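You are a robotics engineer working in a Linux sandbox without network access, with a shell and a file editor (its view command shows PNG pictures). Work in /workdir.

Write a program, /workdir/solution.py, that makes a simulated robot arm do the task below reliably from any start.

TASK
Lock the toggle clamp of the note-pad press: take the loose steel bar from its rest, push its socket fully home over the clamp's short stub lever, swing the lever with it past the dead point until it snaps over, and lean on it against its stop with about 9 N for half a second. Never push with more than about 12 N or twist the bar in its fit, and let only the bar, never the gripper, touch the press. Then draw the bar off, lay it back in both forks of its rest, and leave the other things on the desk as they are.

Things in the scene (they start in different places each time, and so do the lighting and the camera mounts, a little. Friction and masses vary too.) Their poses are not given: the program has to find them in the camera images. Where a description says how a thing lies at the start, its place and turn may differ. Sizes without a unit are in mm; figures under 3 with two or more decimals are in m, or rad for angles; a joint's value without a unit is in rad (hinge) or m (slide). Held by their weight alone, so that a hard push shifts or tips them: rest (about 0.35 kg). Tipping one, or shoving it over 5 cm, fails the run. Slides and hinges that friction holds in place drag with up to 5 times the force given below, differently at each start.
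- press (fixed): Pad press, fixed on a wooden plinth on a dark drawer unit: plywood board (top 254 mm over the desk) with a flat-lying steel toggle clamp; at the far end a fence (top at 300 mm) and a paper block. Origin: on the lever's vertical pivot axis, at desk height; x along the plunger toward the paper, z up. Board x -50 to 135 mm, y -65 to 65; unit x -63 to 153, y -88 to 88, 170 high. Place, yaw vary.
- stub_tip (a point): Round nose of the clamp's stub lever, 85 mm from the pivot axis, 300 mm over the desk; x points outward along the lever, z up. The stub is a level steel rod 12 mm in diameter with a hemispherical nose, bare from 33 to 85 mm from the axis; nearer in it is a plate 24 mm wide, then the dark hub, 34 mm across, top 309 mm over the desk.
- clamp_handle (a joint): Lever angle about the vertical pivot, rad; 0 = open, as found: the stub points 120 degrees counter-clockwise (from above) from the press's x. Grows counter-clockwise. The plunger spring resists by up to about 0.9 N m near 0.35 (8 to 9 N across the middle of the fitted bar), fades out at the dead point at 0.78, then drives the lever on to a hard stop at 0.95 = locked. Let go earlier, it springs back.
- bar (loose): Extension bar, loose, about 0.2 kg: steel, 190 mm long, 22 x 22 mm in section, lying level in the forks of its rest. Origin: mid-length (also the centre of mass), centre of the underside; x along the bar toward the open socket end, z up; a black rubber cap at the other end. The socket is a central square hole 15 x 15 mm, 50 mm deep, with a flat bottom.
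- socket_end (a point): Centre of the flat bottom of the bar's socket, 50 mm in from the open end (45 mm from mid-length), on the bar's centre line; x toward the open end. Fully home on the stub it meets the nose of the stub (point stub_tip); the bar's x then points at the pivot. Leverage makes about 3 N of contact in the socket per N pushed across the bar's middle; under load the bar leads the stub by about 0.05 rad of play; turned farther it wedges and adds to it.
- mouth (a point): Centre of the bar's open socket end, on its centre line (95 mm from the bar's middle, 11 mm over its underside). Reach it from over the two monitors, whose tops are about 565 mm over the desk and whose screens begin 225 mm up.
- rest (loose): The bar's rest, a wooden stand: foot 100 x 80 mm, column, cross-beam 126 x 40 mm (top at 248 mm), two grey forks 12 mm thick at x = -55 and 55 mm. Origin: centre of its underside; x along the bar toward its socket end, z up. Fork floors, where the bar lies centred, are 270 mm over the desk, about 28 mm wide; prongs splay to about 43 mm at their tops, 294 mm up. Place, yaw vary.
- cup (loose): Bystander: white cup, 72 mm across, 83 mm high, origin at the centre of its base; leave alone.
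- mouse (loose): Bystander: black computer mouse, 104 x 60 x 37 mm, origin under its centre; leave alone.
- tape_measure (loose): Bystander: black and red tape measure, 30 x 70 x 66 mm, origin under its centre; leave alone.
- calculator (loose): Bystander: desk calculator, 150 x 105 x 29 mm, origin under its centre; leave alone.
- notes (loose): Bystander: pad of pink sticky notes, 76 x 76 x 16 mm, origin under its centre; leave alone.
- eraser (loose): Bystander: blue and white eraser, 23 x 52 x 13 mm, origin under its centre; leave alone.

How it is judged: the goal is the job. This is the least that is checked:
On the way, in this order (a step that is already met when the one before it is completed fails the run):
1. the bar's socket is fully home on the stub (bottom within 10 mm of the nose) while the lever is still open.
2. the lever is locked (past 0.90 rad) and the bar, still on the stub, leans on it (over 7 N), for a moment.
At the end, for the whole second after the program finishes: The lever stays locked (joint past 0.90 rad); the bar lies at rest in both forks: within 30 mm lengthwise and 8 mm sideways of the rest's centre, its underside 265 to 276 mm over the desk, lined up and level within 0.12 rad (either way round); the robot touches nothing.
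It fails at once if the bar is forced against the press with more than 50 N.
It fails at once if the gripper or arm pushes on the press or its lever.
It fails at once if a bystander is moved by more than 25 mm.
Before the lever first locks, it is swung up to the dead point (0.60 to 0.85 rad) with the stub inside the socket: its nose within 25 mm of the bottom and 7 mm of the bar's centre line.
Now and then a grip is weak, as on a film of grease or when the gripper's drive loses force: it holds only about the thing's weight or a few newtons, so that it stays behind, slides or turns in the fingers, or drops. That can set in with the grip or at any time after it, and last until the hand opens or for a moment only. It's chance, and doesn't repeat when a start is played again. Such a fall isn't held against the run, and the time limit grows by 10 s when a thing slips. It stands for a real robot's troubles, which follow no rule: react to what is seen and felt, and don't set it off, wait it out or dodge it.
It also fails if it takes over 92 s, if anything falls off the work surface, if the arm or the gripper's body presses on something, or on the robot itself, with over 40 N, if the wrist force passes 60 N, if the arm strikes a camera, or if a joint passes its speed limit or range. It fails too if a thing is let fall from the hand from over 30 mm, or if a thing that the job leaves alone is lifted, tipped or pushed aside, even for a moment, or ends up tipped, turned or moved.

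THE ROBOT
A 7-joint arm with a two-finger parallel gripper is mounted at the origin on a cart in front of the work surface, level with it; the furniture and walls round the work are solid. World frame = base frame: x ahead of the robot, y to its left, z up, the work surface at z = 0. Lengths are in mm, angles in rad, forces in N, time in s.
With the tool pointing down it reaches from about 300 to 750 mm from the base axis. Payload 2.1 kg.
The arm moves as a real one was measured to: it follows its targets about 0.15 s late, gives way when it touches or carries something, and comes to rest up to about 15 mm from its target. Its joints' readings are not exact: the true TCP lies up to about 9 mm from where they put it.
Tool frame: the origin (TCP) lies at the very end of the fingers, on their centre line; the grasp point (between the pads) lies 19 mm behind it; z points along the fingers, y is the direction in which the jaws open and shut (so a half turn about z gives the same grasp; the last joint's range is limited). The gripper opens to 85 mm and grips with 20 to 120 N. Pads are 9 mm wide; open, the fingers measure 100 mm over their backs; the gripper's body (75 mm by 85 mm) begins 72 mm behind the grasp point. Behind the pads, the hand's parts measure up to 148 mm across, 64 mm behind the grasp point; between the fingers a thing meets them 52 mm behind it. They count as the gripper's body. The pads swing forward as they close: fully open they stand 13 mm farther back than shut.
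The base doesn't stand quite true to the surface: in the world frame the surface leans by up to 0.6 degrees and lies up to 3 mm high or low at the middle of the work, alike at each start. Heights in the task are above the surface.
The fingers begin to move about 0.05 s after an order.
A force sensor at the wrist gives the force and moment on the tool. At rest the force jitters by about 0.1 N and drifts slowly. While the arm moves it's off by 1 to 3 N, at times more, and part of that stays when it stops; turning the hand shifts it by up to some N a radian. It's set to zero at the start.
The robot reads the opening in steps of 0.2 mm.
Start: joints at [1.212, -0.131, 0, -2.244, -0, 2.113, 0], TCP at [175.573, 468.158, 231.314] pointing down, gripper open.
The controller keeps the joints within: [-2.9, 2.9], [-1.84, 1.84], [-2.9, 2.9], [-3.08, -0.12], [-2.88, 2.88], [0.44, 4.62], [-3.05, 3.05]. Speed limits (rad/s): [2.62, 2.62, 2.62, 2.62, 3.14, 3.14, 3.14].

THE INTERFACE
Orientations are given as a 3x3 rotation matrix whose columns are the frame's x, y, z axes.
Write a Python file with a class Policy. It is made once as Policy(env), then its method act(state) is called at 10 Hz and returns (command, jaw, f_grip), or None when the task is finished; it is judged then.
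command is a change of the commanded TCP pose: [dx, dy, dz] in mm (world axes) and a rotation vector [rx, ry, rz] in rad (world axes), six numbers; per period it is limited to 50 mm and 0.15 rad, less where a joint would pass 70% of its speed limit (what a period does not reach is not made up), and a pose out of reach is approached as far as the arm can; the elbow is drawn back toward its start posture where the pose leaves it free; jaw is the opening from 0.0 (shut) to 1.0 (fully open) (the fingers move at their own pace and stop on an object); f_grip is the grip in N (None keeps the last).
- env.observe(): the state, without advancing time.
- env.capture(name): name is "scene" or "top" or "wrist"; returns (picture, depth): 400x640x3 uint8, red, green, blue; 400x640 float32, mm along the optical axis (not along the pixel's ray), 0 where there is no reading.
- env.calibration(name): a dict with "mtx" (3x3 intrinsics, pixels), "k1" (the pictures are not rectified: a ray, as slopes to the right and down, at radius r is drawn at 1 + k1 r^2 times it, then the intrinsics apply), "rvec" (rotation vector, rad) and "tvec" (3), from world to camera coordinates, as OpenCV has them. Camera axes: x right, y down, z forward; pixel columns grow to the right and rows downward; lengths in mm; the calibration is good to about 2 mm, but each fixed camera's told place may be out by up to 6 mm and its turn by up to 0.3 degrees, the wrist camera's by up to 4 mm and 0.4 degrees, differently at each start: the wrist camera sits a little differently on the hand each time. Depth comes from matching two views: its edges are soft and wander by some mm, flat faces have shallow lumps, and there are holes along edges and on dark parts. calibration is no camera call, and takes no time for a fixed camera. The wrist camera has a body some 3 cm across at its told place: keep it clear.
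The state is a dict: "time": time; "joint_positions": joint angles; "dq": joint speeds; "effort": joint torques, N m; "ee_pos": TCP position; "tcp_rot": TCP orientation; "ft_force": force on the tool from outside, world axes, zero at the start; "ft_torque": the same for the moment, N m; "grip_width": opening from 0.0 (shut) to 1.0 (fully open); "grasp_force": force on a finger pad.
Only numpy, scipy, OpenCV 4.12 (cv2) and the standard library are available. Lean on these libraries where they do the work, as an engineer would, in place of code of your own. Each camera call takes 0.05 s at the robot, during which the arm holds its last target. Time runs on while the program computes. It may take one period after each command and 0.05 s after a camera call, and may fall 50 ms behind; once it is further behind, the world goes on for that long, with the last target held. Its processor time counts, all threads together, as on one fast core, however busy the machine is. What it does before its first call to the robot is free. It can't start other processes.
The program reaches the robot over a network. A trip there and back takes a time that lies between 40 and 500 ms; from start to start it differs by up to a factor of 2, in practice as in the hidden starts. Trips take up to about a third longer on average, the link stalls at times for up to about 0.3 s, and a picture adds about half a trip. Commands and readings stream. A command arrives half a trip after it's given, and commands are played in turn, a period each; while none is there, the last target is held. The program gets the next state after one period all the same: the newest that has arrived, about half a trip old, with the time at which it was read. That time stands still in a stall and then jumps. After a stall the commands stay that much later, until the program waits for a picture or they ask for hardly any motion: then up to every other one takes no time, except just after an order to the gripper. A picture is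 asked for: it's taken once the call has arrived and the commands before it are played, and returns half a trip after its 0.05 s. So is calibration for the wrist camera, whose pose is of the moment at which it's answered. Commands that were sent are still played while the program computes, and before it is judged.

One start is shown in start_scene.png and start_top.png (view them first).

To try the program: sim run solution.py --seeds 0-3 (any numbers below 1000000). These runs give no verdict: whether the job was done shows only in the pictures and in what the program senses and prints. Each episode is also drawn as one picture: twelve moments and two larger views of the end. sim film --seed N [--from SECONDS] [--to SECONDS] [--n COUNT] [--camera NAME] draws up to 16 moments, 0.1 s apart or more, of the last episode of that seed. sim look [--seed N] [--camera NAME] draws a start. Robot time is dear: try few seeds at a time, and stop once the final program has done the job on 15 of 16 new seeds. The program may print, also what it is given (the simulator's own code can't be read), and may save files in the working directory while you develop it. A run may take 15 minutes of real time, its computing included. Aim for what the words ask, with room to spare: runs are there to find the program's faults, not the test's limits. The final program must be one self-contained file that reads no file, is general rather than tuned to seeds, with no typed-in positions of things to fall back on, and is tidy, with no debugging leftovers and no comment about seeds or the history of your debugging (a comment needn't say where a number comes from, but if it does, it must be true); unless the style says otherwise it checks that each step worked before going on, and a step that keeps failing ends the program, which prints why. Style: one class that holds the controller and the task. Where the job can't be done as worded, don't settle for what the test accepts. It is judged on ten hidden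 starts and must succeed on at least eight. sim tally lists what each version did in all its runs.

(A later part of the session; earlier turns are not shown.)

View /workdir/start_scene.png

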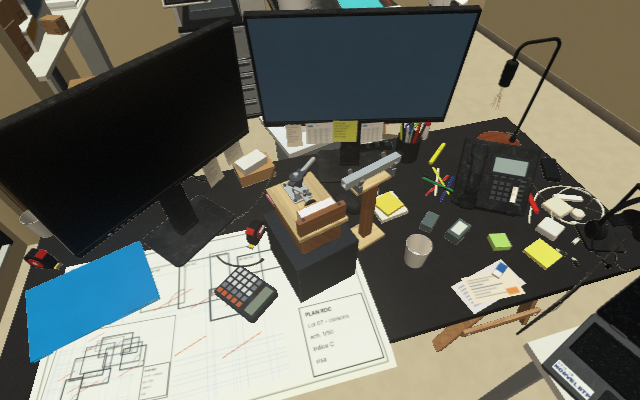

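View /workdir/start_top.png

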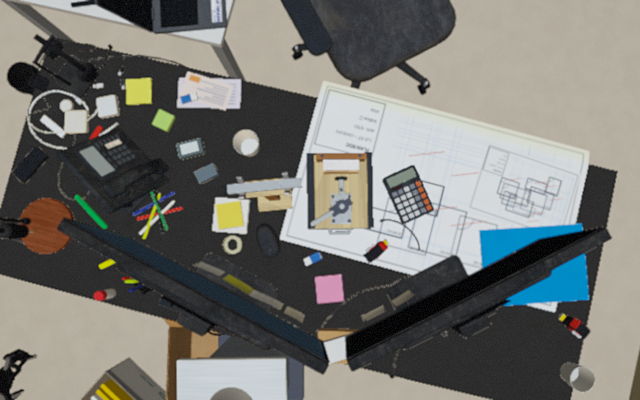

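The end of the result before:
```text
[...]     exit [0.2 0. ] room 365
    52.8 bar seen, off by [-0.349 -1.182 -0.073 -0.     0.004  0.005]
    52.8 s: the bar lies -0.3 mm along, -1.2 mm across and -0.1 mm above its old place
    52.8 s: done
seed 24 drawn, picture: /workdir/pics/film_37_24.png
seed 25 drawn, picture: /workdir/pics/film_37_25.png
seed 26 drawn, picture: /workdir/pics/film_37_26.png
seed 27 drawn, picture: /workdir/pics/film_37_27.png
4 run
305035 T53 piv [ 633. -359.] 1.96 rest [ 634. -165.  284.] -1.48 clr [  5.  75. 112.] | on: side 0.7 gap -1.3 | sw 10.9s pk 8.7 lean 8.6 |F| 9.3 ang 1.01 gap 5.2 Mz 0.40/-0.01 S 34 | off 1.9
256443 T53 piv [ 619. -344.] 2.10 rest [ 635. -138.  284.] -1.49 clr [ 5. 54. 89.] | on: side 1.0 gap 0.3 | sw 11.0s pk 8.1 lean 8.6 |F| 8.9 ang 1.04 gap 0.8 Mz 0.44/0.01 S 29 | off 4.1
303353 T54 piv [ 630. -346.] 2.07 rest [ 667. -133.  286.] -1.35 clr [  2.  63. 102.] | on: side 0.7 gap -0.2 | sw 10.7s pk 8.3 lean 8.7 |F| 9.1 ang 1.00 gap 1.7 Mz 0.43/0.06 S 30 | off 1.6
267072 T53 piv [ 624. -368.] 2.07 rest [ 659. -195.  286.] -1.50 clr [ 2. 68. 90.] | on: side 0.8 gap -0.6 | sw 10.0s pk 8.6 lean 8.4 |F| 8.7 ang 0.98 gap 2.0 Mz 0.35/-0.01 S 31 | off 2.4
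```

```bash
cd /workdir && python3 dev/show.py 267072 | awk '{print}' | cut -c1-100; python3 dev/show.py 267072 27 41 2
```

View /workdir/pics/film_37_26.png

```text
  0.0 cross_monitors/move                                  n=60 maxF  2.3 Mz 0.03 clr [ 49 127 135]
  6.4 find_stub/settle                                     n= 1 maxF  0.4 Mz 0.00 clr [ 45 127 190]
  6.5 find_stub/settle/halt                                n= 8 maxF  0.9 Mz 0.02 clr [ 43 126 192]
  7.3 find_stub/move                                       n= 6 maxF  0.6 Mz 0.02 clr [ 43 126 189]
  8.1 find_stub/settle                                     n= 3 maxF  1.1 Mz 0.03 clr [ 46 129 165]
  8.4 find_stub/settle/halt                                n= 4 maxF  0.9 Mz 0.02 clr [ 49 127 153]
  8.8 find_bar/move                                        n=14 maxF  1.2 Mz 0.02 clr [ 27 126 153]
 10.4 find_bar/settle                                      n= 4 maxF  0.9 Mz 0.03 clr [ 21 159 237]
 10.8 find_bar/settle/halt                                 n= 6 maxF  0.4 Mz 0.01 clr [ 22 167 244]
 11.4 take_and_fit/take/grip/halt                          n= 2 maxF  0.4 Mz 0.01 clr [ 22 168 244]
 11.7 take_and_fit/take/grip/move                          n=17 maxF  0.9 Mz 0.02 clr [  4 155 239]
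 13.5 take_and_fit/take/grip/settle                        n=13 maxF  0.8 Mz 0.01 clr [  2 153 237]
 14.8 take_and_fit/take/grip/settle/halt                   n= 2 maxF  0.6 Mz 0.00 clr [  2 153 237]
 15.0 take_and_fit/take/grip/wait                          n= 7 maxF  2.1 Mz 0.02 clr [  2 153 238]
 15.7 take_and_fit/take/move                               n= 5 maxF  2.7 Mz 0.02 clr [  3 153 238]
 16.4 take_and_fit/take/halt                               n= 4 maxF  2.3 Mz 0.01 clr [  4 152 239]
 16.8 take_and_fit/take/move                               n= 9 maxF  3.3 Mz 0.02 clr [  7 153 236]
 17.8 take_and_fit/take/halt                               n= 5 maxF  2.7 Mz 0.01 clr [ 19 159 236]
 18.3 take_and_fit/move                                    n=17 maxF  1.6 Mz 0.04 clr [ 19  77 108]
 20.1 take_and_fit/settle                                  n= 6 maxF  0.7 Mz 0.02 clr [ 15  70 107]
 20.7 take_and_fit/settle/halt                             n= 5 maxF  0.8 Mz 0.01 clr [ 16  70 110]
 21.2 take_and_fit/seat/push_on/settle                     n= 9 maxF  0.7 Mz 0.02 clr [ 16  74 114]
 22.2 take_and_fit/seat/push_on/settle/halt                n= 3 maxF  0.4 Mz 0.01 clr [ 17  76 115]
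 22.5 take_and_fit/seat/push_on                            n=44 maxF  3.3 Mz 0.04 clr [ 17  76 115]
 26.9 lock/swing                                           n=100 maxF  8.7 Mz 0.35 clr [ 19  68 103]
 37.0 lock/ease_to                                         n=29 maxF  9.6 Mz 0.34 clr [ 18  68 104]
 40.0 lock/ease_to/halt                                    n= 2 maxF  1.4 Mz 0.05 clr [ 19  68 106]
 40.1 draw_off/slide_off                                   n=40 maxF  2.4 Mz 0.19 clr [19 68 96]
 44.5 put_back/return_to_rest/move                         n=35 maxF  2.1 Mz 0.08 clr [26 82 90]
 48.1 put_back/return_to_rest/lay_down/move                n=11 maxF  9.7 Mz 0.05 clr [  8 158 230]
 49.5 put_back/return_to_rest/lay_down/settle              n= 7 maxF  6.9 Mz 0.03 clr [  2 152 236]
 50.2 put_back/return_to_rest/lay_down/settle/halt         n= 3 maxF  0.5 Mz 0.02 clr [  5 152 236]
 50.5 put_back/return_to_rest/lay_down                     n=11 maxF  0.7 Mz 0.01 clr [  3 152 236]
 51.6 put_back/return_to_rest/lay_down/release             n= 3 maxF  2.2 Mz 0.02 clr [  2 153 238]
 51.9 put_back/move                                        n= 9 maxF  2.5 Mz 0.03 clr [  2 153 238]
 52.8 put_back/halt                                        n= 6 maxF  3.8 Mz 0.02 clr [ 25 160 236]
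 53.4 end                                                  n= 1 maxF  2.5 Mz 0.02 clr [ 27 163 237]
 27.1 swing      a 0.002 g  -0.0 m [95.04 -0.08 -0.73] r [-0.34  0.66 -0.02] F [-4.49  0.44  0.34] M [ 0.09 -0.00  0.04] u [-0.40 -2.00  0.03] w 17.2 gf 101
 27.4 swing      a 0.007 g  -0.1 m [95.13  0.58 -0.90] r [-0.20  0.76  0.88] F [-5.74  0.95  1.02] M [-0.03 -0.10  0.05] u [-0.65 -2.00  0.12] w 17.2 gf 101
 27.6 swing      a 0.023 g  -0.2 m [95.23  1.34 -1.42] r [0.02 1.07 2.27] F [-6.69  1.24  0.62] M [-0.00 -0.19  0.07] u [-0.84 -2.00  0.12] w 17.2 gf 101
 27.8 swing      a 0.035 g   0.0 m [95.12  2.56 -1.38] r [0.34 1.21 3.99] F [-5.22  1.31 -0.12] M [-0.05 -0.15 -0.12] u [-0.54 -2.00  0.07] w 17.2 gf 101
 27.9 swing      a 0.063 g   0.2 m [95.06  3.75 -1.03] r [0.60 1.25 3.95] F [-2.02  2.38 -1.32] M [ 0.06  0.01 -0.04] u [ 0.10 -2.00 -0.17] w 17.2 gf 101
 28.1 swing      a 0.091 g   0.2 m [94.96  3.82 -0.52] r [0.37 1.01 4.02] F [ 0.21  3.64 -1.42] M [-0.07  0.28 -0.02] u [ 0.54 -2.00 -0.27] w 17.2 gf 101
 28.4 swing      a 0.116 g   0.2 m [95.01  4.06 -0.37] r [0.28 0.60 4.27] F [-1.08  3.80 -0.98] M [ 0.01 -0.02 -0.10] u [ 0.28 -2.00 -0.06] w 17.2 gf 101
 28.6 swing      a 0.142 g   0.2 m [95.08  4.20 -0.15] r [0.46 0.21 4.43] F [-1.07  4.33 -1.22] M [ 0.01  0.02 -0.13] u [ 0.29 -2.00 -0.10] w 17.2 gf 101
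 28.8 swing      a 0.166 g   0.1 m [95.13  4.31 -0.08] r [0.56 0.02 4.53] F [-0.78  4.88 -1.06] M [-0.03  0.13 -0.12] u [ 0.34 -2.00 -0.07] w 17.2 gf 101
 28.9 swing      a 0.190 g   0.0 m [95.24  4.41 -0.08] r [ 0.58 -0.03  4.65] F [-1.12  5.06 -0.79] M [ 0.03  0.14 -0.16] u [ 0.28 -2.00 -0.02] w 17.2 gf 101
 29.1 swing      a 0.213 g  -0.0 m [95.31  4.54 -0.10] r [ 0.59 -0.05  4.78] F [-1.36  5.33 -1.01] M [ 0.07  0.19 -0.15] u [ 0.23 -2.00 -0.06] w 17.2 gf 101
 29.4 swing      a 0.236 g  -0.1 m [95.39  4.59 -0.15] r [ 0.59 -0.07  4.83] F [-2.21  5.51 -0.21] M [ 0.13 -0.01 -0.18] u [ 0.06 -2.00  0.00] w 17.2 gf 101
 29.6 swing      a 0.260 g  -0.1 m [95.45  4.62 -0.17] r [ 0.56 -0.10  4.87] F [-1.38  6.15 -0.57] M [ 0.10  0.25 -0.17] u [ 0.22 -2.00  0.00] w 17.2 gf 101
 29.8 swing      a 0.283 g  -0.2 m [95.48  4.67 -0.21] r [ 0.54 -0.11  4.92] F [-1.85  6.83 -0.62] M [ 0.06  0.11 -0.16] u [ 0.13 -2.00  0.00] w 17.2 gf 101
 29.9 swing      a 0.306 g  -0.2 m [95.52  4.74 -0.25] r [ 0.53 -0.12  4.99] F [-1.99  7.04 -0.45] M [ 0.12  0.10 -0.15] u [ 0.10 -2.00  0.00] w 17.2 gf 101
 30.1 swing      a 0.330 g  -0.3 m [95.59  4.74 -0.23] r [ 0.52 -0.15  4.99] F [-2.00  7.33 -0.52] M [ 0.18  0.09 -0.15] u [ 0.10 -2.00  0.00] w 17.2 gf 101
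 30.4 swing      a 0.355 g  -0.3 m [95.64  4.67 -0.24] r [ 0.47 -0.16  4.92] F [-2.07  7.90 -0.41] M [ 0.10  0.02 -0.10] u [ 0.09 -2.00  0.00] w 17.2 gf 101
 30.6 swing      a 0.381 g  -0.4 m [95.72  4.72 -0.26] r [ 0.43 -0.18  4.97] F [-1.71  8.23  0.24] M [ 0.10  0.09 -0.09] u [ 0.16 -2.00  0.00] w 17.2 gf 101
 30.8 swing      a 0.409 g  -0.5 m [95.77  4.64 -0.26] r [ 0.39 -0.19  4.89] F [-2.24  8.35  0.12] M [ 0.12 -0.05 -0.07] u [ 0.04 -1.89  0.00] w 17.2 gf 101
 30.9 swing      a 0.437 g  -0.5 m [95.83  4.61 -0.29] r [ 0.34 -0.19  4.86] F [-1.86  8.07  0.01] M [ 0.24  0.01 -0.03] u [ 0.13 -2.00  0.00] w 17.2 gf 101
 31.1 swing      a 0.467 g  -0.6 m [95.87  4.54 -0.30] r [ 0.27 -0.19  4.78] F [-1.15  8.03  0.39] M [0.25 0.15 0.01] u [ 0.27 -2.00  0.00] w 17.2 gf 101
 31.4 swing      a 0.498 g  -0.6 m [95.90  4.42 -0.34] r [ 0.20 -0.17  4.65] F [-1.35  8.45 -0.13] M [0.11 0.06 0.07] u [ 0.22 -1.95  0.00] w 17.2 gf 101
 31.6 swing      a 0.531 g  -0.7 m [95.96  4.44 -0.35] r [ 0.16 -0.15  4.68] F [-1.35  7.82  0.09] M [0.23 0.02 0.09] u [ 0.23 -2.00  0.00] w 17.2 gf 101
 31.8 swing      a 0.567 g  -0.7 m [95.94  4.35 -0.37] r [ 0.15 -0.12  4.58] F [ 0.36  7.39 -0.13] M [0.28 0.05 0.11] u [ 0.57 -2.00  0.00] w 17.2 gf 101
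 31.9 swing      a 0.602 g  -0.6 m [95.87  4.32 -0.31] r [ 0.10 -0.12  4.55] F [ 1.93  8.06 -1.20] M [-0.04  0.14  0.16] u [ 0.89 -2.00 -0.10] w 17.2 gf 101
 32.1 swing      a 0.640 g  -0.7 m [95.92  4.25 -0.08] r [ 0.06 -0.21  4.48] F [ 1.86  6.60 -1.21] M [0.24 0.12 0.16] u [ 0.87 -2.00 -0.10] w 17.2 gf 101
 32.4 swing      a 0.679 g  -0.4 m [95.63  4.24  0.05] r [ 0.00 -0.23  4.46] F [ 1.23  6.12 -0.54] M [0.20 0.00 0.17] u [ 0.75 -2.00  0.00] w 17.2 gf 101
 32.5 swing      a 0.718 g   0.1 m [95.12  4.25  0.15] r [-0.06 -0.23  4.47] F [0.65 5.29 0.01] M [ 0.25 -0.11  0.20] u [ 0.53 -1.00  0.00] w 17.2 gf 101
 32.8 swing      a 0.750 g   1.0 m [94.28  4.28  0.17] r [-0.11 -0.13  4.51] F [ 0.24  4.57 -0.06] M [ 0.21 -0.14  0.20] u [ 0.45 -1.00  0.00] w 17.2 gf 101
 33.0 swing      a 0.774 g   1.4 m [93.86  4.40  0.23] r [-0.27 -0.10  4.63] F [ 0.26  3.39 -0.44] M [ 0.34 -0.08  0.16] u [ 0.45 -1.00  0.00] w 17.2 gf 101
 33.1 swing      a 0.797 g   1.9 m [93.39  4.40  0.39] r [-0.29 -0.12  4.63] F [ 0.46  3.16 -0.19] M [0.21 0.02 0.17] u [ 0.49 -1.00  0.00] w 17.2 gf 101
 33.4 swing      a 0.825 g   2.0 m [93.16  3.81  0.34] r [-0.37 -0.20  4.01] F [0.38 1.98 0.03] M [0.21 0.02 0.11] u [ 0.49 -1.00  0.00] w 17.2 gf 101
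 33.5 swing      a 0.865 g   1.9 m [93.10  1.88  0.35] r [-0.71 -0.12  1.98] F [-0.36 -0.21  0.41] M [ 0.28 -0.13 -0.00] u [ 0.33 -1.00  0.00] w 17.2 gf 101
 33.8 swing      a 0.906 g   1.0 m [93.98 -0.39  0.22] r [-0.96 -0.17 -0.41] F [-0.50 -0.61  0.07] M [ 0.42 -0.16  0.02] u [ 0.12 -1.20  0.00] w 17.2 gf 101
 34.0 swing      a 0.918 g  -0.5 m [95.46 -0.30  0.06] r [-0.84 -0.26 -0.31] F [-0.34  1.07 -0.35] M [ 0.34 -0.03  0.12] u [ 0.15 -1.20  0.00] w 17.2 gf 101
 34.1 swing      a 0.930 g  -1.4 m [96.43 -0.40 -0.33] r [-0.73 -0.30 -0.42] F [-0.81  3.01  0.05] M [ 0.25 -0.11  0.29] u [ 0.06 -1.20  0.00] w 17.2 gf 101
 34.4 swing      a 0.940 g  -2.0 m [97.03 -0.15 -0.73] r [-0.57 -0.32 -0.16] F [-2.26  5.31  0.90] M [ 0.27 -0.13  0.32] u [-0.23 -1.20  0.04] w 17.2 gf 101
 34.5 swing      a 0.946 g  -2.1 m [97.07  0.54 -0.73] r [-0.11 -0.34  0.57] F [-1.85  6.10  0.65] M [ 0.28 -0.12  0.34] u [-0.18 -0.88  0.00] w 17.2 gf 101
 34.8 swing      a 0.953 g  -2.0 m [97.07  1.27 -0.94] r [ 0.47 -0.21  1.34] F [-1.92  7.12  0.90] M [ 0.15 -0.19  0.34] u [-0.22 -0.65  0.04] w 17.2 gf 101
 35.0 swing      a 0.958 g  -2.0 m [97.08  2.01 -1.05] r [ 0.67 -0.13  2.12] F [-1.66  6.75  0.58] M [ 0.15 -0.15  0.33] u [-0.16 -0.69  0.00] w 17.2 gf 101
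 35.1 swing      a 0.962 g  -1.9 m [97.04  2.65 -1.08] r [ 0.81 -0.14  2.80] F [-1.06  6.25  0.39] M [ 0.26 -0.09  0.32] u [-0.01 -1.03  0.00] w 17.2 gf 101
 35.4 swing      a 0.966 g  -1.9 m [97.06  3.33 -1.04] r [ 0.94 -0.17  3.51] F [-1.24  6.38 -0.02] M [ 0.21 -0.20  0.31] u [-0.07 -0.81  0.00] w 17.2 gf 101
 35.5 swing      a 0.971 g  -1.8 m [97.05  4.00 -1.07] r [ 1.08 -0.18  4.22] F [-1.02  6.11  0.55] M [ 0.27 -0.14  0.27] u [-0.01 -0.95  0.00] w 17.2 gf 101
 35.8 swing      a 0.973 g  -1.7 m [97.06  4.55 -1.09] r [ 1.17 -0.19  4.80] F [-0.85  6.49  0.44] M [ 0.21 -0.10  0.17] u [ 0.01 -0.85  0.00] w 17.2 gf 101
 36.0 swing      a 0.975 g  -1.6 m [96.97  4.79 -1.14] r [ 1.16 -0.15  5.05] F [-0.72  7.46  0.29] M [ 0.15 -0.18  0.11] u [-0.03 -0.16  0.00] w 17.2 gf 101
 36.1 swing      a 0.977 g  -1.6 m [96.97  4.87 -1.15] r [ 1.12 -0.13  5.13] F [-0.02  8.14  0.49] M [ 0.19 -0.12  0.12] u [ 0.11 -0.11  0.00] w 17.2 gf 101
 36.4 swing      a 0.977 g  -1.5 m [96.94  4.96 -1.23] r [ 0.96 -0.03  5.22] F [0.49 8.17 0.50] M [ 0.24 -0.06  0.08] u [ 0.23 -0.31  0.00] w 17.2 gf 101
 36.5 swing      a 0.978 g  -1.5 m [96.94  5.23 -1.33] r [0.57 0.20 5.51] F [0.29 8.43 0.65] M [ 0.22 -0.12  0.02] u [ 0.20 -0.41  0.00] w 17.2 gf 101
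 36.8 swing      a 0.979 g  -1.5 m [96.95  5.35 -1.43] r [0.35 0.34 5.63] F [0.12 8.48 0.79] M [ 0.23 -0.17 -0.00] u [ 0.16 -0.34  0.02] w 17.2 gf 101
 37.0 swing      a 0.978 g  -1.5 m [96.95  5.39 -1.43] r [0.32 0.35 5.68] F [-0.10  8.46  0.85] M [ 0.27 -0.25 -0.01] u [ 0.10 -0.26  0.03] w 17.2 gf 101
 37.1 ease_to    a 0.979 g  -1.5 m [96.93  5.33 -1.44] r [0.32 0.35 5.61] F [0.09 8.67 0.91] M [ 0.21 -0.21 -0.00] u [0.22 2.49 0.35] w 17.2 gf 101
 37.4 ease_to    a 0.977 g  -1.6 m [97.08  5.42 -1.50] r [0.16 0.43 5.71] F [-1.81  7.40  0.92] M [ 0.28 -0.23  0.01] u [-0.28  2.51  0.41] w 17.2 gf 101
 37.5 ease_to    a 0.974 g  -2.1 m [97.45  4.63 -1.67] r [-0.68  0.78  4.88] F [-6.14  7.16  1.52] M [ 0.28 -0.30  0.24] u [-1.39  2.53  0.11] w 17.2 gf 101
 37.8 ease_to    a 0.967 g  -2.2 m [97.44  3.78 -1.67] r [-1.10  0.96  3.98] F [-4.36  5.98  0.34] M [ 0.20 -0.17  0.34] u [-0.99  2.25 -0.07] w 17.2 gf 101
 38.0 ease_to    a 0.954 g  -2.0 m [97.09  2.66 -1.06] r [-1.43  0.91  2.81] F [-1.02  3.66 -1.04] M [ 0.23 -0.16  0.18] u [-0.22  1.25 -0.89] w 17.2 gf 101
 38.1 ease_to    a 0.946 g  -1.4 m [96.40  1.39 -0.43] r [-1.72  0.89  1.47] F [ 0.36  2.88 -0.38] M [ 0.34 -0.08  0.15] u [ 0.10  0.61 -0.70] w 17.2 gf 101
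 38.4 ease_to    a 0.941 g   0.1 m [94.90  0.84 -0.96] r [-1.77  1.03  0.89] F [0.18 2.59 0.11] M [ 0.28 -0.11  0.14] u [ 0.04  0.57 -0.57] w 17.2 gf 101
 38.5 ease_to    a 0.940 g   0.6 m [94.47  0.61 -1.72] r [-1.43  0.80  0.65] F [-0.12  2.23  0.75] M [ 0.31 -0.16  0.13] u [-0.03  0.22 -0.25] w 17.2 gf 101
 38.8 ease_to    a 0.937 g   0.6 m [94.42  0.40 -1.49] r [-0.92  0.25  0.42] F [-0.20  2.14  1.12] M [ 0.23 -0.18  0.13] u [-0.05  0.14  0.79] w 17.2 gf 101
 39.0 ease_to    a 0.935 g   0.6 m [94.39  0.25 -1.33] r [-0.60 -0.07  0.26] F [-0.17  1.94  0.92] M [ 0.19 -0.15  0.16] u [-0.04  0.02  0.08] w 17.2 gf 101
 39.1 ease_to    a 0.935 g   0.7 m [94.34  0.08 -1.23] r [-0.41 -0.16  0.08] F [-0.52  2.19  0.43] M [ 0.18 -0.16  0.18] u [-0.13 -0.03  0.38] w 17.2 gf 101
 39.4 ease_to    a 0.934 g   0.6 m [94.38  0.07 -1.09] r [-0.31 -0.24  0.08] F [-0.36  2.17  0.09] M [ 0.15 -0.09  0.17] u [-0.09  0.00  0.26] w 17.2 gf 101
 39.5 ease_to    a 0.937 g   0.8 m [94.20  0.23 -1.08] r [-0.19 -0.26  0.24] F [ 0.11  1.97 -0.16] M [ 0.16 -0.08  0.12] u [0.03 0.17 0.29] w 17.2 gf 101
 39.8 ease_to    a 0.938 g   0.9 m [94.12  0.59 -0.95] r [-0.10 -0.29  0.62] F [ 0.31  1.82 -0.28] M [0.12 0.02 0.08] u [0.08 0.29 0.25] w 17.2 gf 101
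 40.0 halt       a 0.939 g   0.9 m [94.09  0.86 -0.70] r [-0.08 -0.32  0.90] F [ 0.11  1.36 -0.29] M [0.11 0.02 0.05] u [0.00 0.00 0.00] w 17.2 gf 101
 40.1 slide_off  a 0.939 g   1.0 m [93.98  0.91 -0.34] r [-0.08 -0.41  0.96] F [-0.08  0.94 -0.30] M [ 0.18 -0.05  0.04] u [-1.66 -0.82  1.36] w 17.2 gf 101
 40.5 slide_off  a 0.939 g   1.0 m [94.01  0.97 -0.33] r [-0.08 -0.41  1.02] F [ 0.16  1.17 -0.45] M [0.11 0.01 0.04] u [-1.67  0.44  1.01] w 17.2 gf 101
 40.7 slide_off  a 0.939 g   1.1 m [93.92  0.96  0.13] r [-0.06 -0.38  1.01] F [ 0.09  0.86 -0.36] M [ 0.15 -0.02  0.03] u [-1.67  0.34  0.74] w 17.2 gf 101
 40.9 slide_off  a 0.929 g   4.4 m [90.71  1.87  2.16] r [0.48 0.76 1.97] F [ 0.34 -0.59 -1.99] M [ 0.32  0.04 -0.02] u [-1.62 -0.59  1.13] w 17.2 gf 101
```

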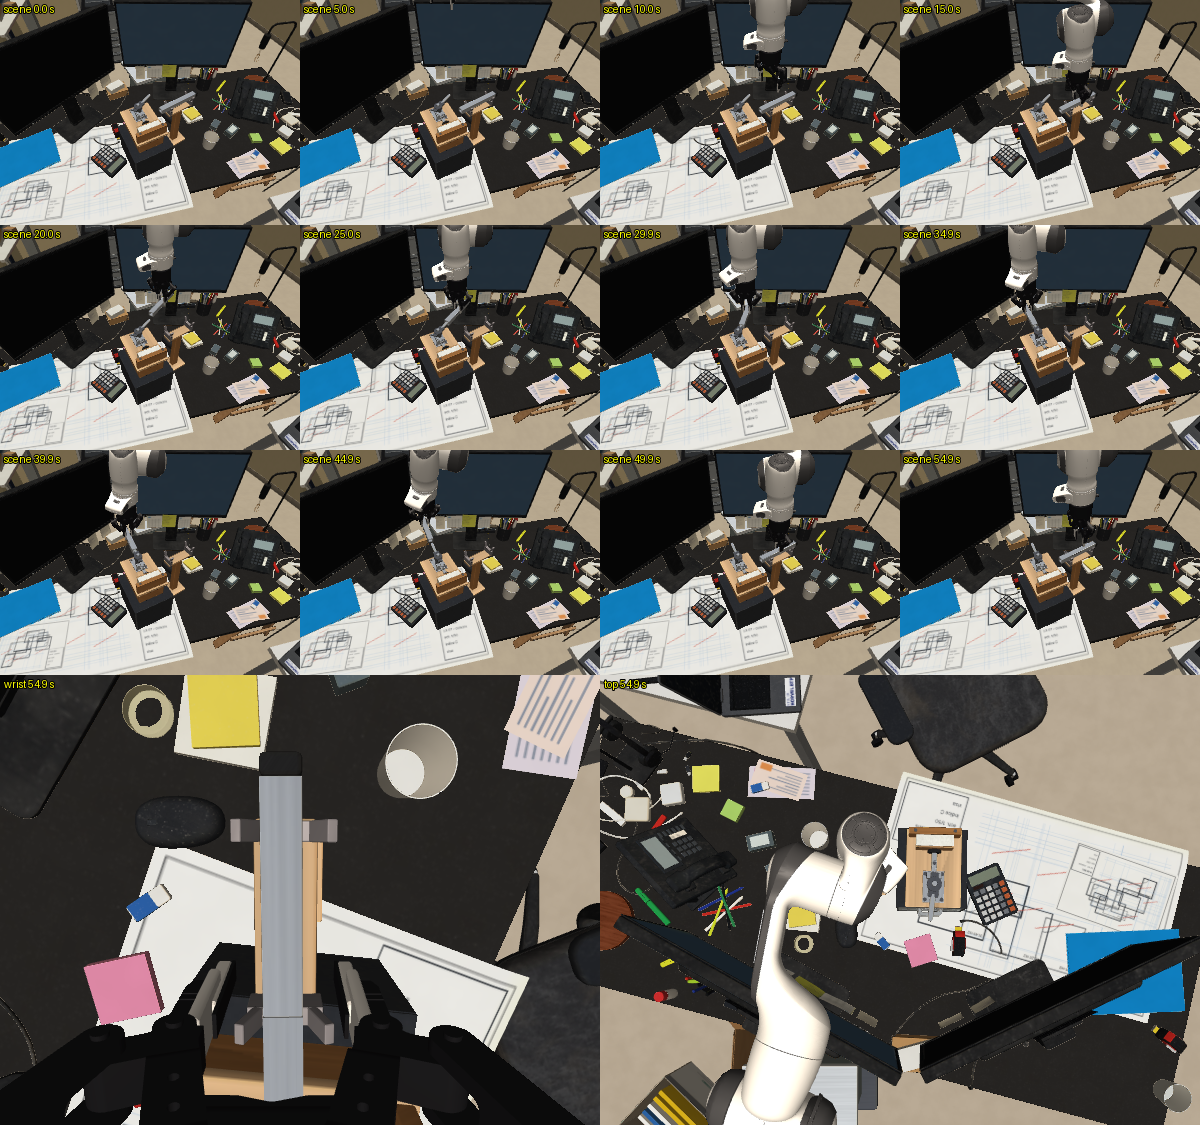

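```bash
cd /workdir && python3 dev/show.py 267072 47.3 52 1; for i in 305035 256443; do python3 dev/show.py $i 47 50 2; echo; done
```

```text
 47.4 move       a -0.281 g  25.0 m [ 32.96 -67.28  53.14] r [-4.18  6.45 38.47] F [-0.71  0.70  0.15] M [ 0.07 -0.23  0.00] u [-6.52 12.94 -1.52] w 17.2 gf 101
 47.5 move       a -0.305 g  25.7 m [ 31.14 -64.16  52.44] r [-4.38  6.03 35.73] F [-0.38 -0.50  0.06] M [ 0.21 -0.14  0.00] u [-6.30 12.49 -1.47] w 17.2 gf 101
 47.6 move       a -0.336 g  25.0 m [ 31.26 -59.74  52.69] r [-3.95  5.32 31.19] F [ 0.87 -0.72  0.00] M [ 0.26  0.07 -0.04] u [-5.98 11.11 -1.46] w 17.2 gf 101
 47.7 move       a -0.377 g  27.6 m [ 28.39 -54.19  52.39] r [-3.63  4.68 27.94] F [ 0.10 -0.12 -0.66] M [ 0.06 -0.05  0.01] u [-5.32  9.95 -1.37] w 17.2 gf 101
 47.8 move       a -0.428 g  31.1 m [ 24.33 -46.90  51.56] r [-3.29  3.87 23.48] F [ 1.25 -1.12 -0.32] M [ 0.26  0.23 -0.04] u [-4.42  8.39 -1.17] w 17.2 gf 101
 47.9 move       a -0.504 g  37.8 m [ 17.50 -35.23  50.08] r [-2.68  2.67 17.40] F [ 0.37 -0.82 -0.12] M [ 0.22 -0.00 -0.04] u [-2.89  5.71 -0.82] w 17.2 gf 101
 48.0 move       a -0.577 g  46.9 m [  8.80 -22.51  48.09] r [-2.14  1.57 11.27] F [-0.74  0.12 -0.12] M [-0.03 -0.24  0.02] u [-0.91  2.57 -0.34] w 17.2 gf 101
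 48.1 move       a -0.726 g  67.1 m [-8.80  8.55 43.15] r [-0.98 -0.56 -5.87] F [-0.41  0.17 -0.54] M [-0.10 -0.09  0.02] u [ 0.33 -0.52 -0.82] w 17.2 gf 101
 48.5 move       a -0.737 g  67.5 m [-8.84 10.70 42.94] r [-0.93 -0.68 -7.50] F [-0.04  0.09 -0.34] M [-0.09 -0.02  0.00] u [ 0.53 -1.48 -2.22] w 17.2 gf 101
 48.6 move       a -0.740 g  67.4 m [-8.61 11.22 43.03] r [-0.92 -0.72 -8.03] F [0.55 0.05 0.04] M [-0.10  0.12  0.02] u [ 0.71 -1.66 -3.86] w 17.2 gf 101
 48.7 move       a -0.740 g  67.2 m [-8.47 11.18 42.94] r [-0.93 -0.72 -8.09] F [ 0.19  0.08 -0.04] M [-0.12  0.04  0.01] u [ 1.21 -1.83 -5.08] w 17.2 gf 101
 48.8 move       a -0.740 g  66.3 m [-7.90 10.94 41.90] r [-1.08 -0.66 -8.18] F [-0.40 -0.55  0.30] M [ 0.08 -0.13  0.01] u [ 1.18 -2.05 -5.89] w 17.2 gf 101
 48.9 move       a -0.741 g  64.0 m [-6.29 10.60 38.98] r [-1.29 -0.60 -8.43] F [ 0.19 -0.63  0.65] M [ 0.11  0.02 -0.00] u [ 0.63 -2.21 -6.11] w 17.2 gf 101
 49.0 move       a -0.741 g  60.6 m [-3.90  9.82 33.38] r [-1.43 -0.55 -8.18] F [-0.21 -0.25  0.40] M [-0.02 -0.11  0.00] u [ 0.31 -2.17 -5.39] w 17.2 gf 101
 49.1 move       a -0.741 g  57.6 m [-1.48  9.04 26.07] r [-1.38 -0.43 -7.08] F [-0.32 -0.19  0.04] M [-0.03 -0.15  0.02] u [-0.01 -2.14 -3.64] w 17.2 gf 101
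 49.2 move       a -0.746 g  57.1 m [-0.06  9.58 21.23] r [-0.77 -0.27 -5.43] F [-0.88 -0.41  9.68] M [0.09 0.63 0.05] u [-0.13 -2.52 -3.92] w 17.2 gf 102
 49.3 move       a -0.748 g  58.1 m [ 0.07  9.90 22.09] r [ 0.30 -0.26 -3.80] F [-0.58  0.87  8.05] M [ 0.09  0.32 -0.04] u [ 0.07 -2.57 -4.70] w 17.2 gf 102
 49.4 move       a -0.739 g  57.3 m [ 0.51  8.12 19.52] r [ 0.79 -0.27 -2.38] F [-0.32  0.10  1.85] M [-0.07 -0.04 -0.01] u [-0.29 -1.70 -2.88] w 17.2 gf 101
 49.5 settle     a -0.713 g  55.3 m [0.77 3.03 8.73] r [-0.21  0.23 -1.04] F [-0.11 -1.03 -0.11] M [ 0.15 -0.07 -0.02] u [-0.39  0.53  1.61] w 17.2 gf 101
 49.6 settle     a -0.700 g  55.3 m [ 1.28  0.51 -0.12] r [-0.72  0.55 -0.11] F [-1.56 -1.57  6.54] M [ 0.17  0.05 -0.03] u [-0.48  0.40  2.40] w 17.2 gf 102
 49.7 settle     a -0.694 g  55.2 m [ 0.87 -0.33  1.01] r [-0.42  0.55  0.36] F [ 0.35 -0.41  0.19] M [0.01 0.02 0.02] u [-0.05 -0.12  0.99] w 17.2 gf 101
 49.8 settle     a -0.690 g  56.4 m [-0.68 -0.72  0.96] r [-0.23  0.57  0.55] F [ 0.34 -0.44 -0.50] M [ 0.02  0.07 -0.00] u [0.71 0.42 1.09] w 17.2 gf 101
 49.9 settle     a -0.690 g  57.6 m [-2.08 -0.39  2.29] r [0.10 0.53 0.71] F [-0.30 -0.07 -0.08] M [-0.05 -0.11  0.01] u [0.83 0.03 0.87] w 17.2 gf 101
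 50.0 settle     a -0.689 g  57.7 m [-2.45 -0.36  4.15] r [0.34 0.45 0.77] F [-0.25 -0.16 -0.04] M [-0.04 -0.11 -0.01] u [0.72 0.08 0.12] w 17.2 gf 101
 50.1 settle     a -0.689 g  57.1 m [-2.05 -0.45  5.40] r [0.48 0.31 0.76] F [-0.07  0.18  0.28] M [-0.14 -0.07 -0.00] u [ 0.53  0.23 -0.22] w 17.2 gf 101
 50.2 halt       a -0.689 g  56.2 m [-1.29 -0.78  5.75] r [0.45 0.15 0.73] F [ 0.23 -0.34  0.31] M [0.00 0.02 0.01] u [0.00 0.00 0.00] w 17.2 gf 101
 50.3 halt       a -0.688 g  55.5 m [-0.63 -1.01  5.73] r [0.40 0.00 0.73] F [ 0.25 -0.27 -0.04] M [-0.02  0.01  0.02] u [0.00 0.00 0.00] w 17.2 gf 101
 50.4 halt       a -0.688 g  55.1 m [-0.24 -1.18  5.69] r [ 0.36 -0.09  0.73] F [ 0.13 -0.44 -0.09] M [ 0.04 -0.01  0.02] u [0.00 0.00 0.00] w 17.2 gf 101
 50.5 lay_down   a -0.688 g  55.0 m [-0.19 -1.22  5.64] r [ 0.34 -0.12  0.76] F [0.00 0.00 0.00] M [0.00 0.00 0.00] u [ 0.14  0.71 -1.00] w 17.2 gf 101
 50.6 lay_down   a -0.688 g  55.1 m [-0.25 -1.20  5.71] r [ 0.34 -0.13  0.80] F [-0.01 -0.07  0.09] M [0.03 0.01 0.00] u [ 0.09  0.38 -1.00] w 17.2 gf 101
 50.7 lay_down   a -0.688 g  55.2 m [-0.29 -1.17  5.70] r [ 0.35 -0.13  0.83] F [-0.08  0.01 -0.01] M [ 0.00 -0.02  0.01] u [ 0.09  0.27 -1.00] w 17.2 gf 101
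 50.8 lay_down   a -0.688 g  55.1 m [-0.26 -1.23  5.60] r [ 0.33 -0.13  0.83] F [-0.11 -0.01 -0.08] M [ 0.00 -0.02 -0.00] u [ 0.07  0.45 -1.00] w 17.2 gf 101
 50.9 lay_down   a -0.687 g  55.1 m [-0.29 -1.29  5.54] r [ 0.32 -0.11  0.83] F [-0.05  0.13  0.07] M [-0.03 -0.01  0.01] u [ 0.12  0.45 -1.00] w 17.2 gf 101
 51.0 lay_down   a -0.686 g  55.2 m [-0.44 -1.59  5.02] r [ 0.22 -0.06  0.85] F [-0.06 -0.17  0.13] M [ 0.05 -0.02 -0.00] u [ 0.22  0.54 -1.00] w 17.2 gf 101
 51.1 lay_down   a -0.684 g  55.3 m [-0.63 -1.90  4.26] r [0.09 0.00 0.86] F [-0.23 -0.28 -0.05] M [ 0.07 -0.06 -0.01] u [ 0.27  0.63 -1.00] w 17.2 gf 101
 51.2 lay_down   a -0.683 g  55.5 m [-0.69 -1.97  3.37] r [-0.03  0.07  0.87] F [-0.21  0.28  0.23] M [-0.03 -0.05  0.01] u [ 0.23  0.60 -1.00] w 17.2 gf 101
 51.3 lay_down   a -0.685 g  55.7 m [-0.62 -1.63  2.34] r [-0.05  0.09  0.88] F [-0.24  0.33  0.52] M [-0.02 -0.05 -0.01] u [ 0.17  0.43 -1.00] w 17.2 gf 101
 51.4 lay_down   a -0.688 g  56.0 m [-0.46 -1.18  1.23] r [-0.04  0.10  0.86] F [-0.33  0.16  0.09] M [ 0.02 -0.10 -0.01] u [ 0.10  0.24 -1.00] w 17.2 gf 101
 51.5 lay_down   a -0.691 g  56.2 m [-0.23 -0.74  0.10] r [-0.04  0.10  0.75] F [ 0.03 -0.15  0.70] M [0.03 0.05 0.01] u [-0.01  0.13 -1.00] w 17.2 gf 101
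 51.6 release    a -0.692 g  56.1 m [-0.07 -0.49 -0.04] r [0.01 0.08 0.57] F [-0.10 -0.06  1.66] M [-0.02  0.02  0.02] u [0.00 0.00 0.00] w 17.2 gf 101
 51.7 release    a -0.693 g  56.1 m [-0.07 -0.39 -0.06] r [0.02 0.07 0.38] F [-0.28  0.04  1.04] M [-0.03 -0.03  0.01] u [0.00 0.00 0.00] w 17.9 gf 87
 51.8 release    a -0.696 g  56.3 m [ 0.04  0.13 -0.62] r [0.09 0.00 0.18] F [0.12 0.24 2.17] M [-0.05  0.03  0.00] u [0.00 0.00 0.00] w 31.9 gf 0
 51.9 move       a -0.698 g  56.4 m [ 80.85  74.95 -17.71] r [ 0.17 -0.02 27.56] F [0.07 0.39 2.24] M [-0.11  0.03  0.01] u [ 0.00 -0.02  2.02] w 41.9 gf 0
 52.0 move       a -0.698 g  56.3 m [ 80.92  74.98 -17.64] r [ 0.20 -0.03 27.58] F [-0.07  0.28  2.17] M [-0.08 -0.02  0.00] u [ 0.00 -0.06  5.40] w 41.9 gf 0
 47.1 move       a -0.085 g  42.3 m [ 33.28 -52.64  55.01] r [-3.94  5.28 33.82] F [ 0.06 -0.29 -0.63] M [ 0.19 -0.01 -0.01] u [-6.15  9.63 -1.71] w 17.6 gf 100
 47.3 move       a -0.238 g  52.9 m [ 18.02 -28.50  51.34] r [-3.04  2.28 18.74] F [-0.40  1.17 -0.28] M [-0.28 -0.13  0.05] u [-3.76  5.89 -1.14] w 17.6 gf 100
 47.5 move       a -0.337 g  63.3 m [  5.65 -10.64  47.84] r [-2.28  0.46  6.69] F [-0.42  0.55  0.18] M [-0.14 -0.10  0.01] u [-0.60  1.20 -0.31] w 17.6 gf 100
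 47.8 move       a -0.395 g  69.4 m [-0.93  0.97 45.50] r [-1.64 -0.63 -2.87] F [ 0.26 -0.55 -0.47] M [ 0.10  0.08 -0.04] u [-0.19 -0.41 -2.59] w 17.6 gf 100
 48.0 move       a -0.395 g  69.2 m [-0.86  0.97 45.02] r [-1.69 -0.64 -3.28] F [-0.54 -0.06 -0.25] M [-0.03 -0.10 -0.00] u [ 0.20 -0.18 -5.11] w 17.6 gf 100
 48.2 move       a -0.394 g  67.4 m [-0.70  0.80 38.74] r [-1.80 -0.62 -3.44] F [-0.46  0.45  0.11] M [-0.17 -0.09  0.00] u [-0.01 -0.20 -5.13] w 17.6 gf 100
 48.4 move       a -0.395 g  65.1 m [-0.15  0.87 27.44] r [-1.80 -0.70 -3.75] F [-0.32  0.15 -0.13] M [-0.08 -0.05  0.00] u [-0.13 -0.27 -4.09] w 17.6 gf 100
 48.6 move       a -0.396 g  63.0 m [ 1.50  0.87 15.45] r [-1.41 -0.85 -3.01] F [-0.28 -0.18 -0.50] M [ 0.01 -0.04 -0.01] u [-0.66 -0.24 -1.70] w 17.6 gf 100
 48.8 settle     a -0.397 g  62.4 m [2.82 0.86 7.02] r [-0.80 -0.78 -1.30] F [-0.21  0.02 -0.18] M [-0.06 -0.06 -0.00] u [-0.85 -0.30  0.77] w 17.6 gf 100
 49.0 settle     a -0.399 g  63.9 m [1.97 1.46 4.02] r [-0.19 -0.27 -0.12] F [-0.06 -0.12 -0.23] M [-0.05  0.01 -0.01] u [-0.39 -0.51  0.56] w 17.6 gf 100
 49.2 halt       a -0.397 g  65.2 m [0.43 1.21 6.15] r [0.25 0.02 0.28] F [ 0.18  0.08 -0.25] M [-0.10  0.06 -0.00] u [0.00 0.00 0.00] w 17.6 gf 100
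 49.4 halt       a -0.390 g  65.9 m [-0.61 -0.04  7.46] r [0.31 0.06 0.35] F [-0.07 -0.45 -0.33] M [ 0.04 -0.00 -0.02] u [0.00 0.00 0.00] w 17.6 gf 100
 49.6 lay_down   a -0.387 g  65.9 m [-0.66 -0.58  6.95] r [0.22 0.14 0.32] F [0.00 0.00 0.00] M [0.00 0.00 0.00] u [ 0.51  0.42 -1.00] w 17.6 gf 100
 49.8 lay_down   a -0.388 g  66.0 m [-0.76 -0.54  6.90] r [0.25 0.18 0.32] F [-0.01 -0.07  0.31] M [ 0.03 -0.01 -0.00] u [ 0.18  0.05 -1.00] w 17.6 gf 100

 47.0 move       a 0.139 g  27.1 m [  81.40 -113.77   60.49] r [-6.42 12.11 69.66] F [ 0.41 -0.71 -0.36] M [ 0.37 -0.00 -0.03] u [-9.59 13.62 -1.74] w 17.6 gf 100
 47.2 move       a -0.092 g  33.0 m [ 62.09 -85.25  57.78] r [-4.82  8.98 53.13] F [ 0.70 -0.63 -0.64] M [ 0.30  0.08 -0.05] u [-8.89 12.16 -1.74] w 17.6 gf 100
 47.4 move       a -0.290 g  44.6 m [ 43.11 -57.99  54.89] r [-3.65  5.76 36.91] F [ 0.41 -1.09 -0.43] M [ 0.38  0.03 -0.06] u [-7.42  9.92 -1.58] w 17.6 gf 100
 47.6 move       a -0.436 g  58.3 m [ 25.61 -34.56  51.48] r [-2.84  2.95 22.08] F [-0.14  0.09 -0.30] M [ 0.00 -0.11  0.01] u [-5.19  6.93 -1.16] w 17.6 gf 100
 47.8 move       a -0.530 g  71.3 m [ 10.75 -16.34  48.00] r [-2.11  1.15  9.70] F [ 0.77 -0.06  0.02] M [ 0.02  0.19 -0.01] u [-2.23  3.22 -0.52] w 17.6 gf 100
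 48.0 move       a -0.598 g  83.1 m [-1.78 -0.97 44.64] r [-1.35 -0.08 -2.13] F [-0.48 -0.25 -0.71] M [ 0.04 -0.15 -0.01] u [ 0.16 -0.21 -0.87] w 17.6 gf 100
 48.3 move       a -0.602 g  82.9 m [-1.66 -0.24 44.65] r [-1.30 -0.16 -3.34] F [ 0.50 -0.76 -0.15] M [ 0.16  0.10 -0.02] u [ 0.15 -0.07 -3.90] w 17.6 gf 100
 48.5 move       a -0.604 g  82.5 m [-1.46  0.24 43.00] r [-1.38 -0.15 -3.39] F [ 0.21 -0.04  0.13] M [-0.04  0.03  0.00] u [ 0.09 -0.33 -5.87] w 17.6 gf 100
 48.7 move       a -0.610 g  80.4 m [-0.80  1.32 33.62] r [-1.52 -0.14 -3.59] F [ 0.31 -0.53 -0.45] M [ 0.11  0.05 -0.01] u [ 0.11 -0.46 -4.79] w 17.6 gf 100
 48.9 move       a -0.611 g  78.8 m [-0.26  1.50 21.03] r [-1.44 -0.24 -3.71] F [ 0.11 -1.06 -0.79] M [ 0.24  0.00 -0.03] u [-0.02 -0.40 -3.09] w 17.6 gf 100
 49.1 move       a -0.613 g  78.1 m [ 0.95  1.72 10.76] r [-0.93 -0.45 -2.35] F [ 0.29 -1.02 -0.54] M [ 0.22  0.05 -0.03] u [-0.53 -0.51 -0.22] w 17.6 gf 100
 49.2 settle     a -0.614 g  77.7 m [1.80 1.67 7.33] r [-0.68 -0.52 -1.55] F [ 0.87 -0.50 -0.36] M [ 0.08  0.22 -0.01] u [0.00 0.00 0.00] w 17.6 gf 100
 49.5 settle     a -0.613 g  77.9 m [2.38 1.45 4.32] r [-0.17 -0.58  0.08] F [ 0.45 -0.23 -0.23] M [-0.01  0.09  0.01] u [-1.12 -0.74  0.84] w 17.6 gf 100
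 49.7 settle     a -0.610 g  78.2 m [1.82 0.97 5.50] r [-0.02 -0.59  0.38] F [ 0.61 -0.60 -0.48] M [ 0.09  0.16 -0.01] u [-0.32 -0.01 -0.21] w 17.6 gf 100
 49.9 halt       a -0.606 g  78.3 m [1.39 0.11 5.96] r [ 0.00 -0.52  0.48] F [ 0.24 -0.32 -0.20] M [ 0.02  0.02 -0.01] u [0.00 0.00 0.00] w 17.6 gf 100
```

```bash
cd /workdir && python3 dev/show.py 267072 44.3 47.4 1 | cut -c1-150; cat > dev/stalls.py <<'E'
import sys,pickle,glob,os
import numpy as np
for f in sorted(glob.glob('/workdir/data/r*.pkl'),key=os.path.getmtime)[-int(sys.argv[1]):]:
    L=pickle.load(open(f,'rb'))['log'];t=np.array([l['st']['time'] for l in L]);d=np.diff(t)
    print(f[-10:],[(round(t[i],1),L[i]['ph'].split('/')[-1]) for i in np.flatnonzero(d<1e-6)], 'dt pct',np.percentile(d,[1,10,50,90,99]).round(3))
E
python3 dev/stalls.py 12
```

```text
 44.3 slide_off  a 0.954 g  50.8 m [44.26 -1.15  1.56] r [-0.19 21.55 -1.20] F [-0.83 -0.25 -0.10] M [ 0.27 -0.68 -0.02] u [-1.71  0.75 -0.40] w 17.2 
 44.4 slide_off  a 0.949 g  53.9 m [41.14 -0.67  1.57] r [-0.11 21.79 -0.70] F [-1.23 -0.10 -0.11] M [ 0.24 -0.80 -0.05] u [-0.86  0.01 -0.40] w 17.2 
 44.5 move       a 0.935 g  59.2 m [ 131.15 -230.38   38.96] r [-14.84  18.30 135.91] F [-0.40 -1.01  0.24] M [0.79 0.01 0.00] u [0.00 0.02 1.04] w 17
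 44.7 move       a 0.933 g  60.4 m [ 130.60 -231.52   38.84] r [-14.73  17.93 135.96] F [ 0.10 -1.19  0.31] M [ 0.84  0.15 -0.04] u [0.08 0.16 3.27] w
 44.8 move       a 0.932 g  61.1 m [ 130.17 -232.13   38.99] r [-14.66  17.73 135.99] F [ 0.13 -1.25 -0.18] M [ 0.82  0.16 -0.05] u [0.13 0.23 5.78] w
 44.9 move       a 0.932 g  61.2 m [ 130.10 -232.25   39.79] r [-14.62  17.57 136.00] F [-0.14 -0.88 -0.29] M [ 0.70  0.12 -0.02] u [0.12 0.22 7.85] w
 45.0 move       a 0.932 g  61.2 m [ 130.15 -232.24   41.53] r [-14.54  17.24 135.99] F [ 0.17 -1.01 -0.34] M [ 0.77  0.18 -0.05] u [0.11 0.21 7.56] w
 45.1 move       a 0.933 g  61.0 m [ 130.40 -231.86   45.34] r [-14.34  16.47 135.99] F [-0.50 -0.91 -0.81] M [0.65 0.04 0.01] u [0.05 0.17 2.53] w 17
 45.2 move       a 0.938 g  59.6 m [ 131.86 -229.85   52.18] r [-13.98  14.93 135.99] F [-0.28 -1.17 -0.36] M [ 0.77  0.08 -0.00] u [-0.36  0.21  0.73
 45.3 move       a 0.943 g  59.5 m [ 133.17 -228.18   59.71] r [-13.71  13.69 135.90] F [-0.11 -1.03  0.83] M [ 0.82  0.10 -0.02] u [-0.84  0.54  0.36
 45.4 move       a 0.944 g  60.7 m [ 133.36 -228.18   63.95] r [-13.68  13.49 135.76] F [ 0.07 -0.51  0.03] M [ 0.58  0.19 -0.04] u [-1.22  1.30  0.05
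 45.5 move       a 0.941 g  61.8 m [ 132.64 -228.89   64.77] r [-13.76  13.82 135.71] F [ 0.13 -0.89 -0.26] M [ 0.67  0.20 -0.04] u [-1.58  2.31  0.02
 45.6 move       a 0.936 g  62.6 m [ 131.51 -229.59   64.67] r [-13.89  14.31 135.74] F [-0.09 -1.07 -0.41] M [ 0.70  0.15 -0.02] u [-2.03  3.47  0.04
 45.7 move       a 0.931 g  62.5 m [ 130.64 -229.33   64.95] r [-14.01  14.72 135.81] F [-0.30 -0.96 -0.22] M [0.68 0.07 0.01] u [-2.63  4.66 -0.05] w
 45.8 move       a 0.926 g  61.4 m [ 129.96 -227.94   65.25] r [-14.27  15.00 135.21] F [-0.19 -1.36 -0.44] M [ 0.79  0.11 -0.01] u [-3.36  5.87 -0.16
 45.9 move       a 0.919 g  59.2 m [ 129.24 -225.37   65.47] r [-14.72  15.07 133.66] F [-0.21 -1.01  0.05] M [ 0.72  0.07 -0.00] u [-4.17  7.10 -0.27
 46.0 move       a 0.902 g  55.6 m [ 127.20 -221.00   65.33] r [-14.76  15.10 131.24] F [ 0.09 -2.14  0.05] M [ 1.06  0.13 -0.06] u [-4.84  8.24 -0.35
 46.1 move       a 0.876 g  51.0 m [ 123.96 -215.12   64.98] r [-14.30  15.11 127.95] F [ 0.53 -1.27 -0.19] M [ 0.78  0.26 -0.08] u [-5.44  9.32 -0.43
 46.2 move       a 0.841 g  45.6 m [ 119.86 -207.94   64.60] r [-13.53  15.03 123.93] F [ 0.07 -1.36  0.63] M [ 0.88  0.09 -0.04] u [-6.00 10.34 -0.53
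 46.3 move       a 0.798 g  39.8 m [ 115.13 -199.72   64.22] r [-12.56  14.85 119.18] F [-0.24 -1.47  0.18] M [ 0.84 -0.01 -0.03] u [-6.53 11.32 -0.66
 46.4 move       a 0.745 g  33.7 m [ 109.76 -190.38   63.78] r [-11.48  14.53 113.77] F [-0.18 -1.49 -0.33] M [ 0.79 -0.02 -0.04] u [-7.01 12.20 -0.81
 46.5 move       a 0.680 g  27.6 m [ 103.77 -179.95   63.21] r [-10.35  14.09 107.72] F [ 0.71 -1.04 -0.72] M [ 0.60  0.21 -0.08] u [-7.41 12.94 -0.95
 46.6 move       a 0.602 g  21.9 m [  97.12 -168.77   62.58] r [ -9.24  13.59 101.08] F [ 0.41 -0.96  0.46] M [ 0.65  0.05 -0.08] u [-7.72 13.57 -1.09
 46.7 move       a 0.511 g  17.6 m [  89.40 -157.40   61.96] r [-8.29 13.25 93.91] F [ 0.26 -0.97 -0.30] M [ 0.59  0.01 -0.06] u [-7.84 14.14 -1.25] w
 46.8 move       a 0.409 g  14.9 m [  80.88 -146.10   61.45] r [-7.58 13.03 86.30] F [-0.55 -1.01 -0.05] M [ 0.60 -0.26 -0.02] u [-7.82 14.61 -1.43] w
 46.9 move       a 0.299 g  14.2 m [  71.53 -134.99   61.01] r [-7.16 12.91 78.33] F [ 0.32 -0.30 -0.25] M [ 0.33 -0.01 -0.05] u [-7.61 14.97 -1.62] w
 47.0 move       a 0.184 g  14.3 m [  62.54 -122.64   60.28] r [-6.72 12.34 70.13] F [-0.67 -0.43  0.07] M [ 0.34 -0.31  0.01] u [-7.39 14.94 -1.74] w
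 47.1 move       a 0.059 g  14.8 m [  54.61 -108.35   58.82] r [-6.00 11.05 61.75] F [ 0.21 -0.11 -0.77] M [ 0.20 -0.04 -0.03] u [-7.21 14.42 -1.73] w
 47.2 move       a -0.057 g  16.6 m [ 47.59 -94.76  57.05] r [-5.30  9.62 54.01] F [-0.08 -0.43  0.60] M [ 0.32 -0.20 -0.03] u [-6.99 13.80 -1.67] w 1
 47.2 move       a -0.057 g  16.6 m [ 47.59 -94.76  57.05] r [-5.30  9.62 54.01] F [-0.08 -0.43  0.60] M [ 0.32 -0.20 -0.03] u [0.00 0.00 0.00] w 17.2
249718.pkl [(np.float64(23.1), 'push_on'), (np.float64(39.4), 'slide_off')] dt pct [0.1   0.1   0.1   0.1   0.261]
256195.pkl [] dt pct [0.1   0.1   0.1   0.1   0.217]
260021.pkl [] dt pct [0.1   0.1   0.1   0.1   0.225]
285656.pkl [] dt pct [0.1  0.1  0.1  0.1  0.25]
250386.pkl [(np.float64(2.3), 'move')] dt pct [0.1   0.1   0.1   0.1   0.225]
280144.pkl [] dt pct [0.1   0.1   0.1   0.1   0.217]
294280.pkl [] dt pct [0.1   0.1   0.1   0.1   0.267]
310907.pkl [(np.float64(7.1), 'move')] dt pct [0.1   0.1   0.1   0.1   0.235]
305035.pkl [(np.float64(18.1), 'move')] dt pct [0.092 0.092 0.1   0.108 0.25 ]
256443.pkl [(np.float64(21.1), 'settle'), (np.float64(49.2), 'settle'), (np.float64(49.2), 'settle')] dt pct [0.1   0.1   0.1   0.1   0.257]
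303353.pkl [(np.float64(36.3), 'swing')] dt pct [0.1   0.1   0.1   0.1   0.242]
267072.pkl [(np.float64(47.2), 'move')] dt pct [0.1   0.1   0.1   0.1   0.217]
```

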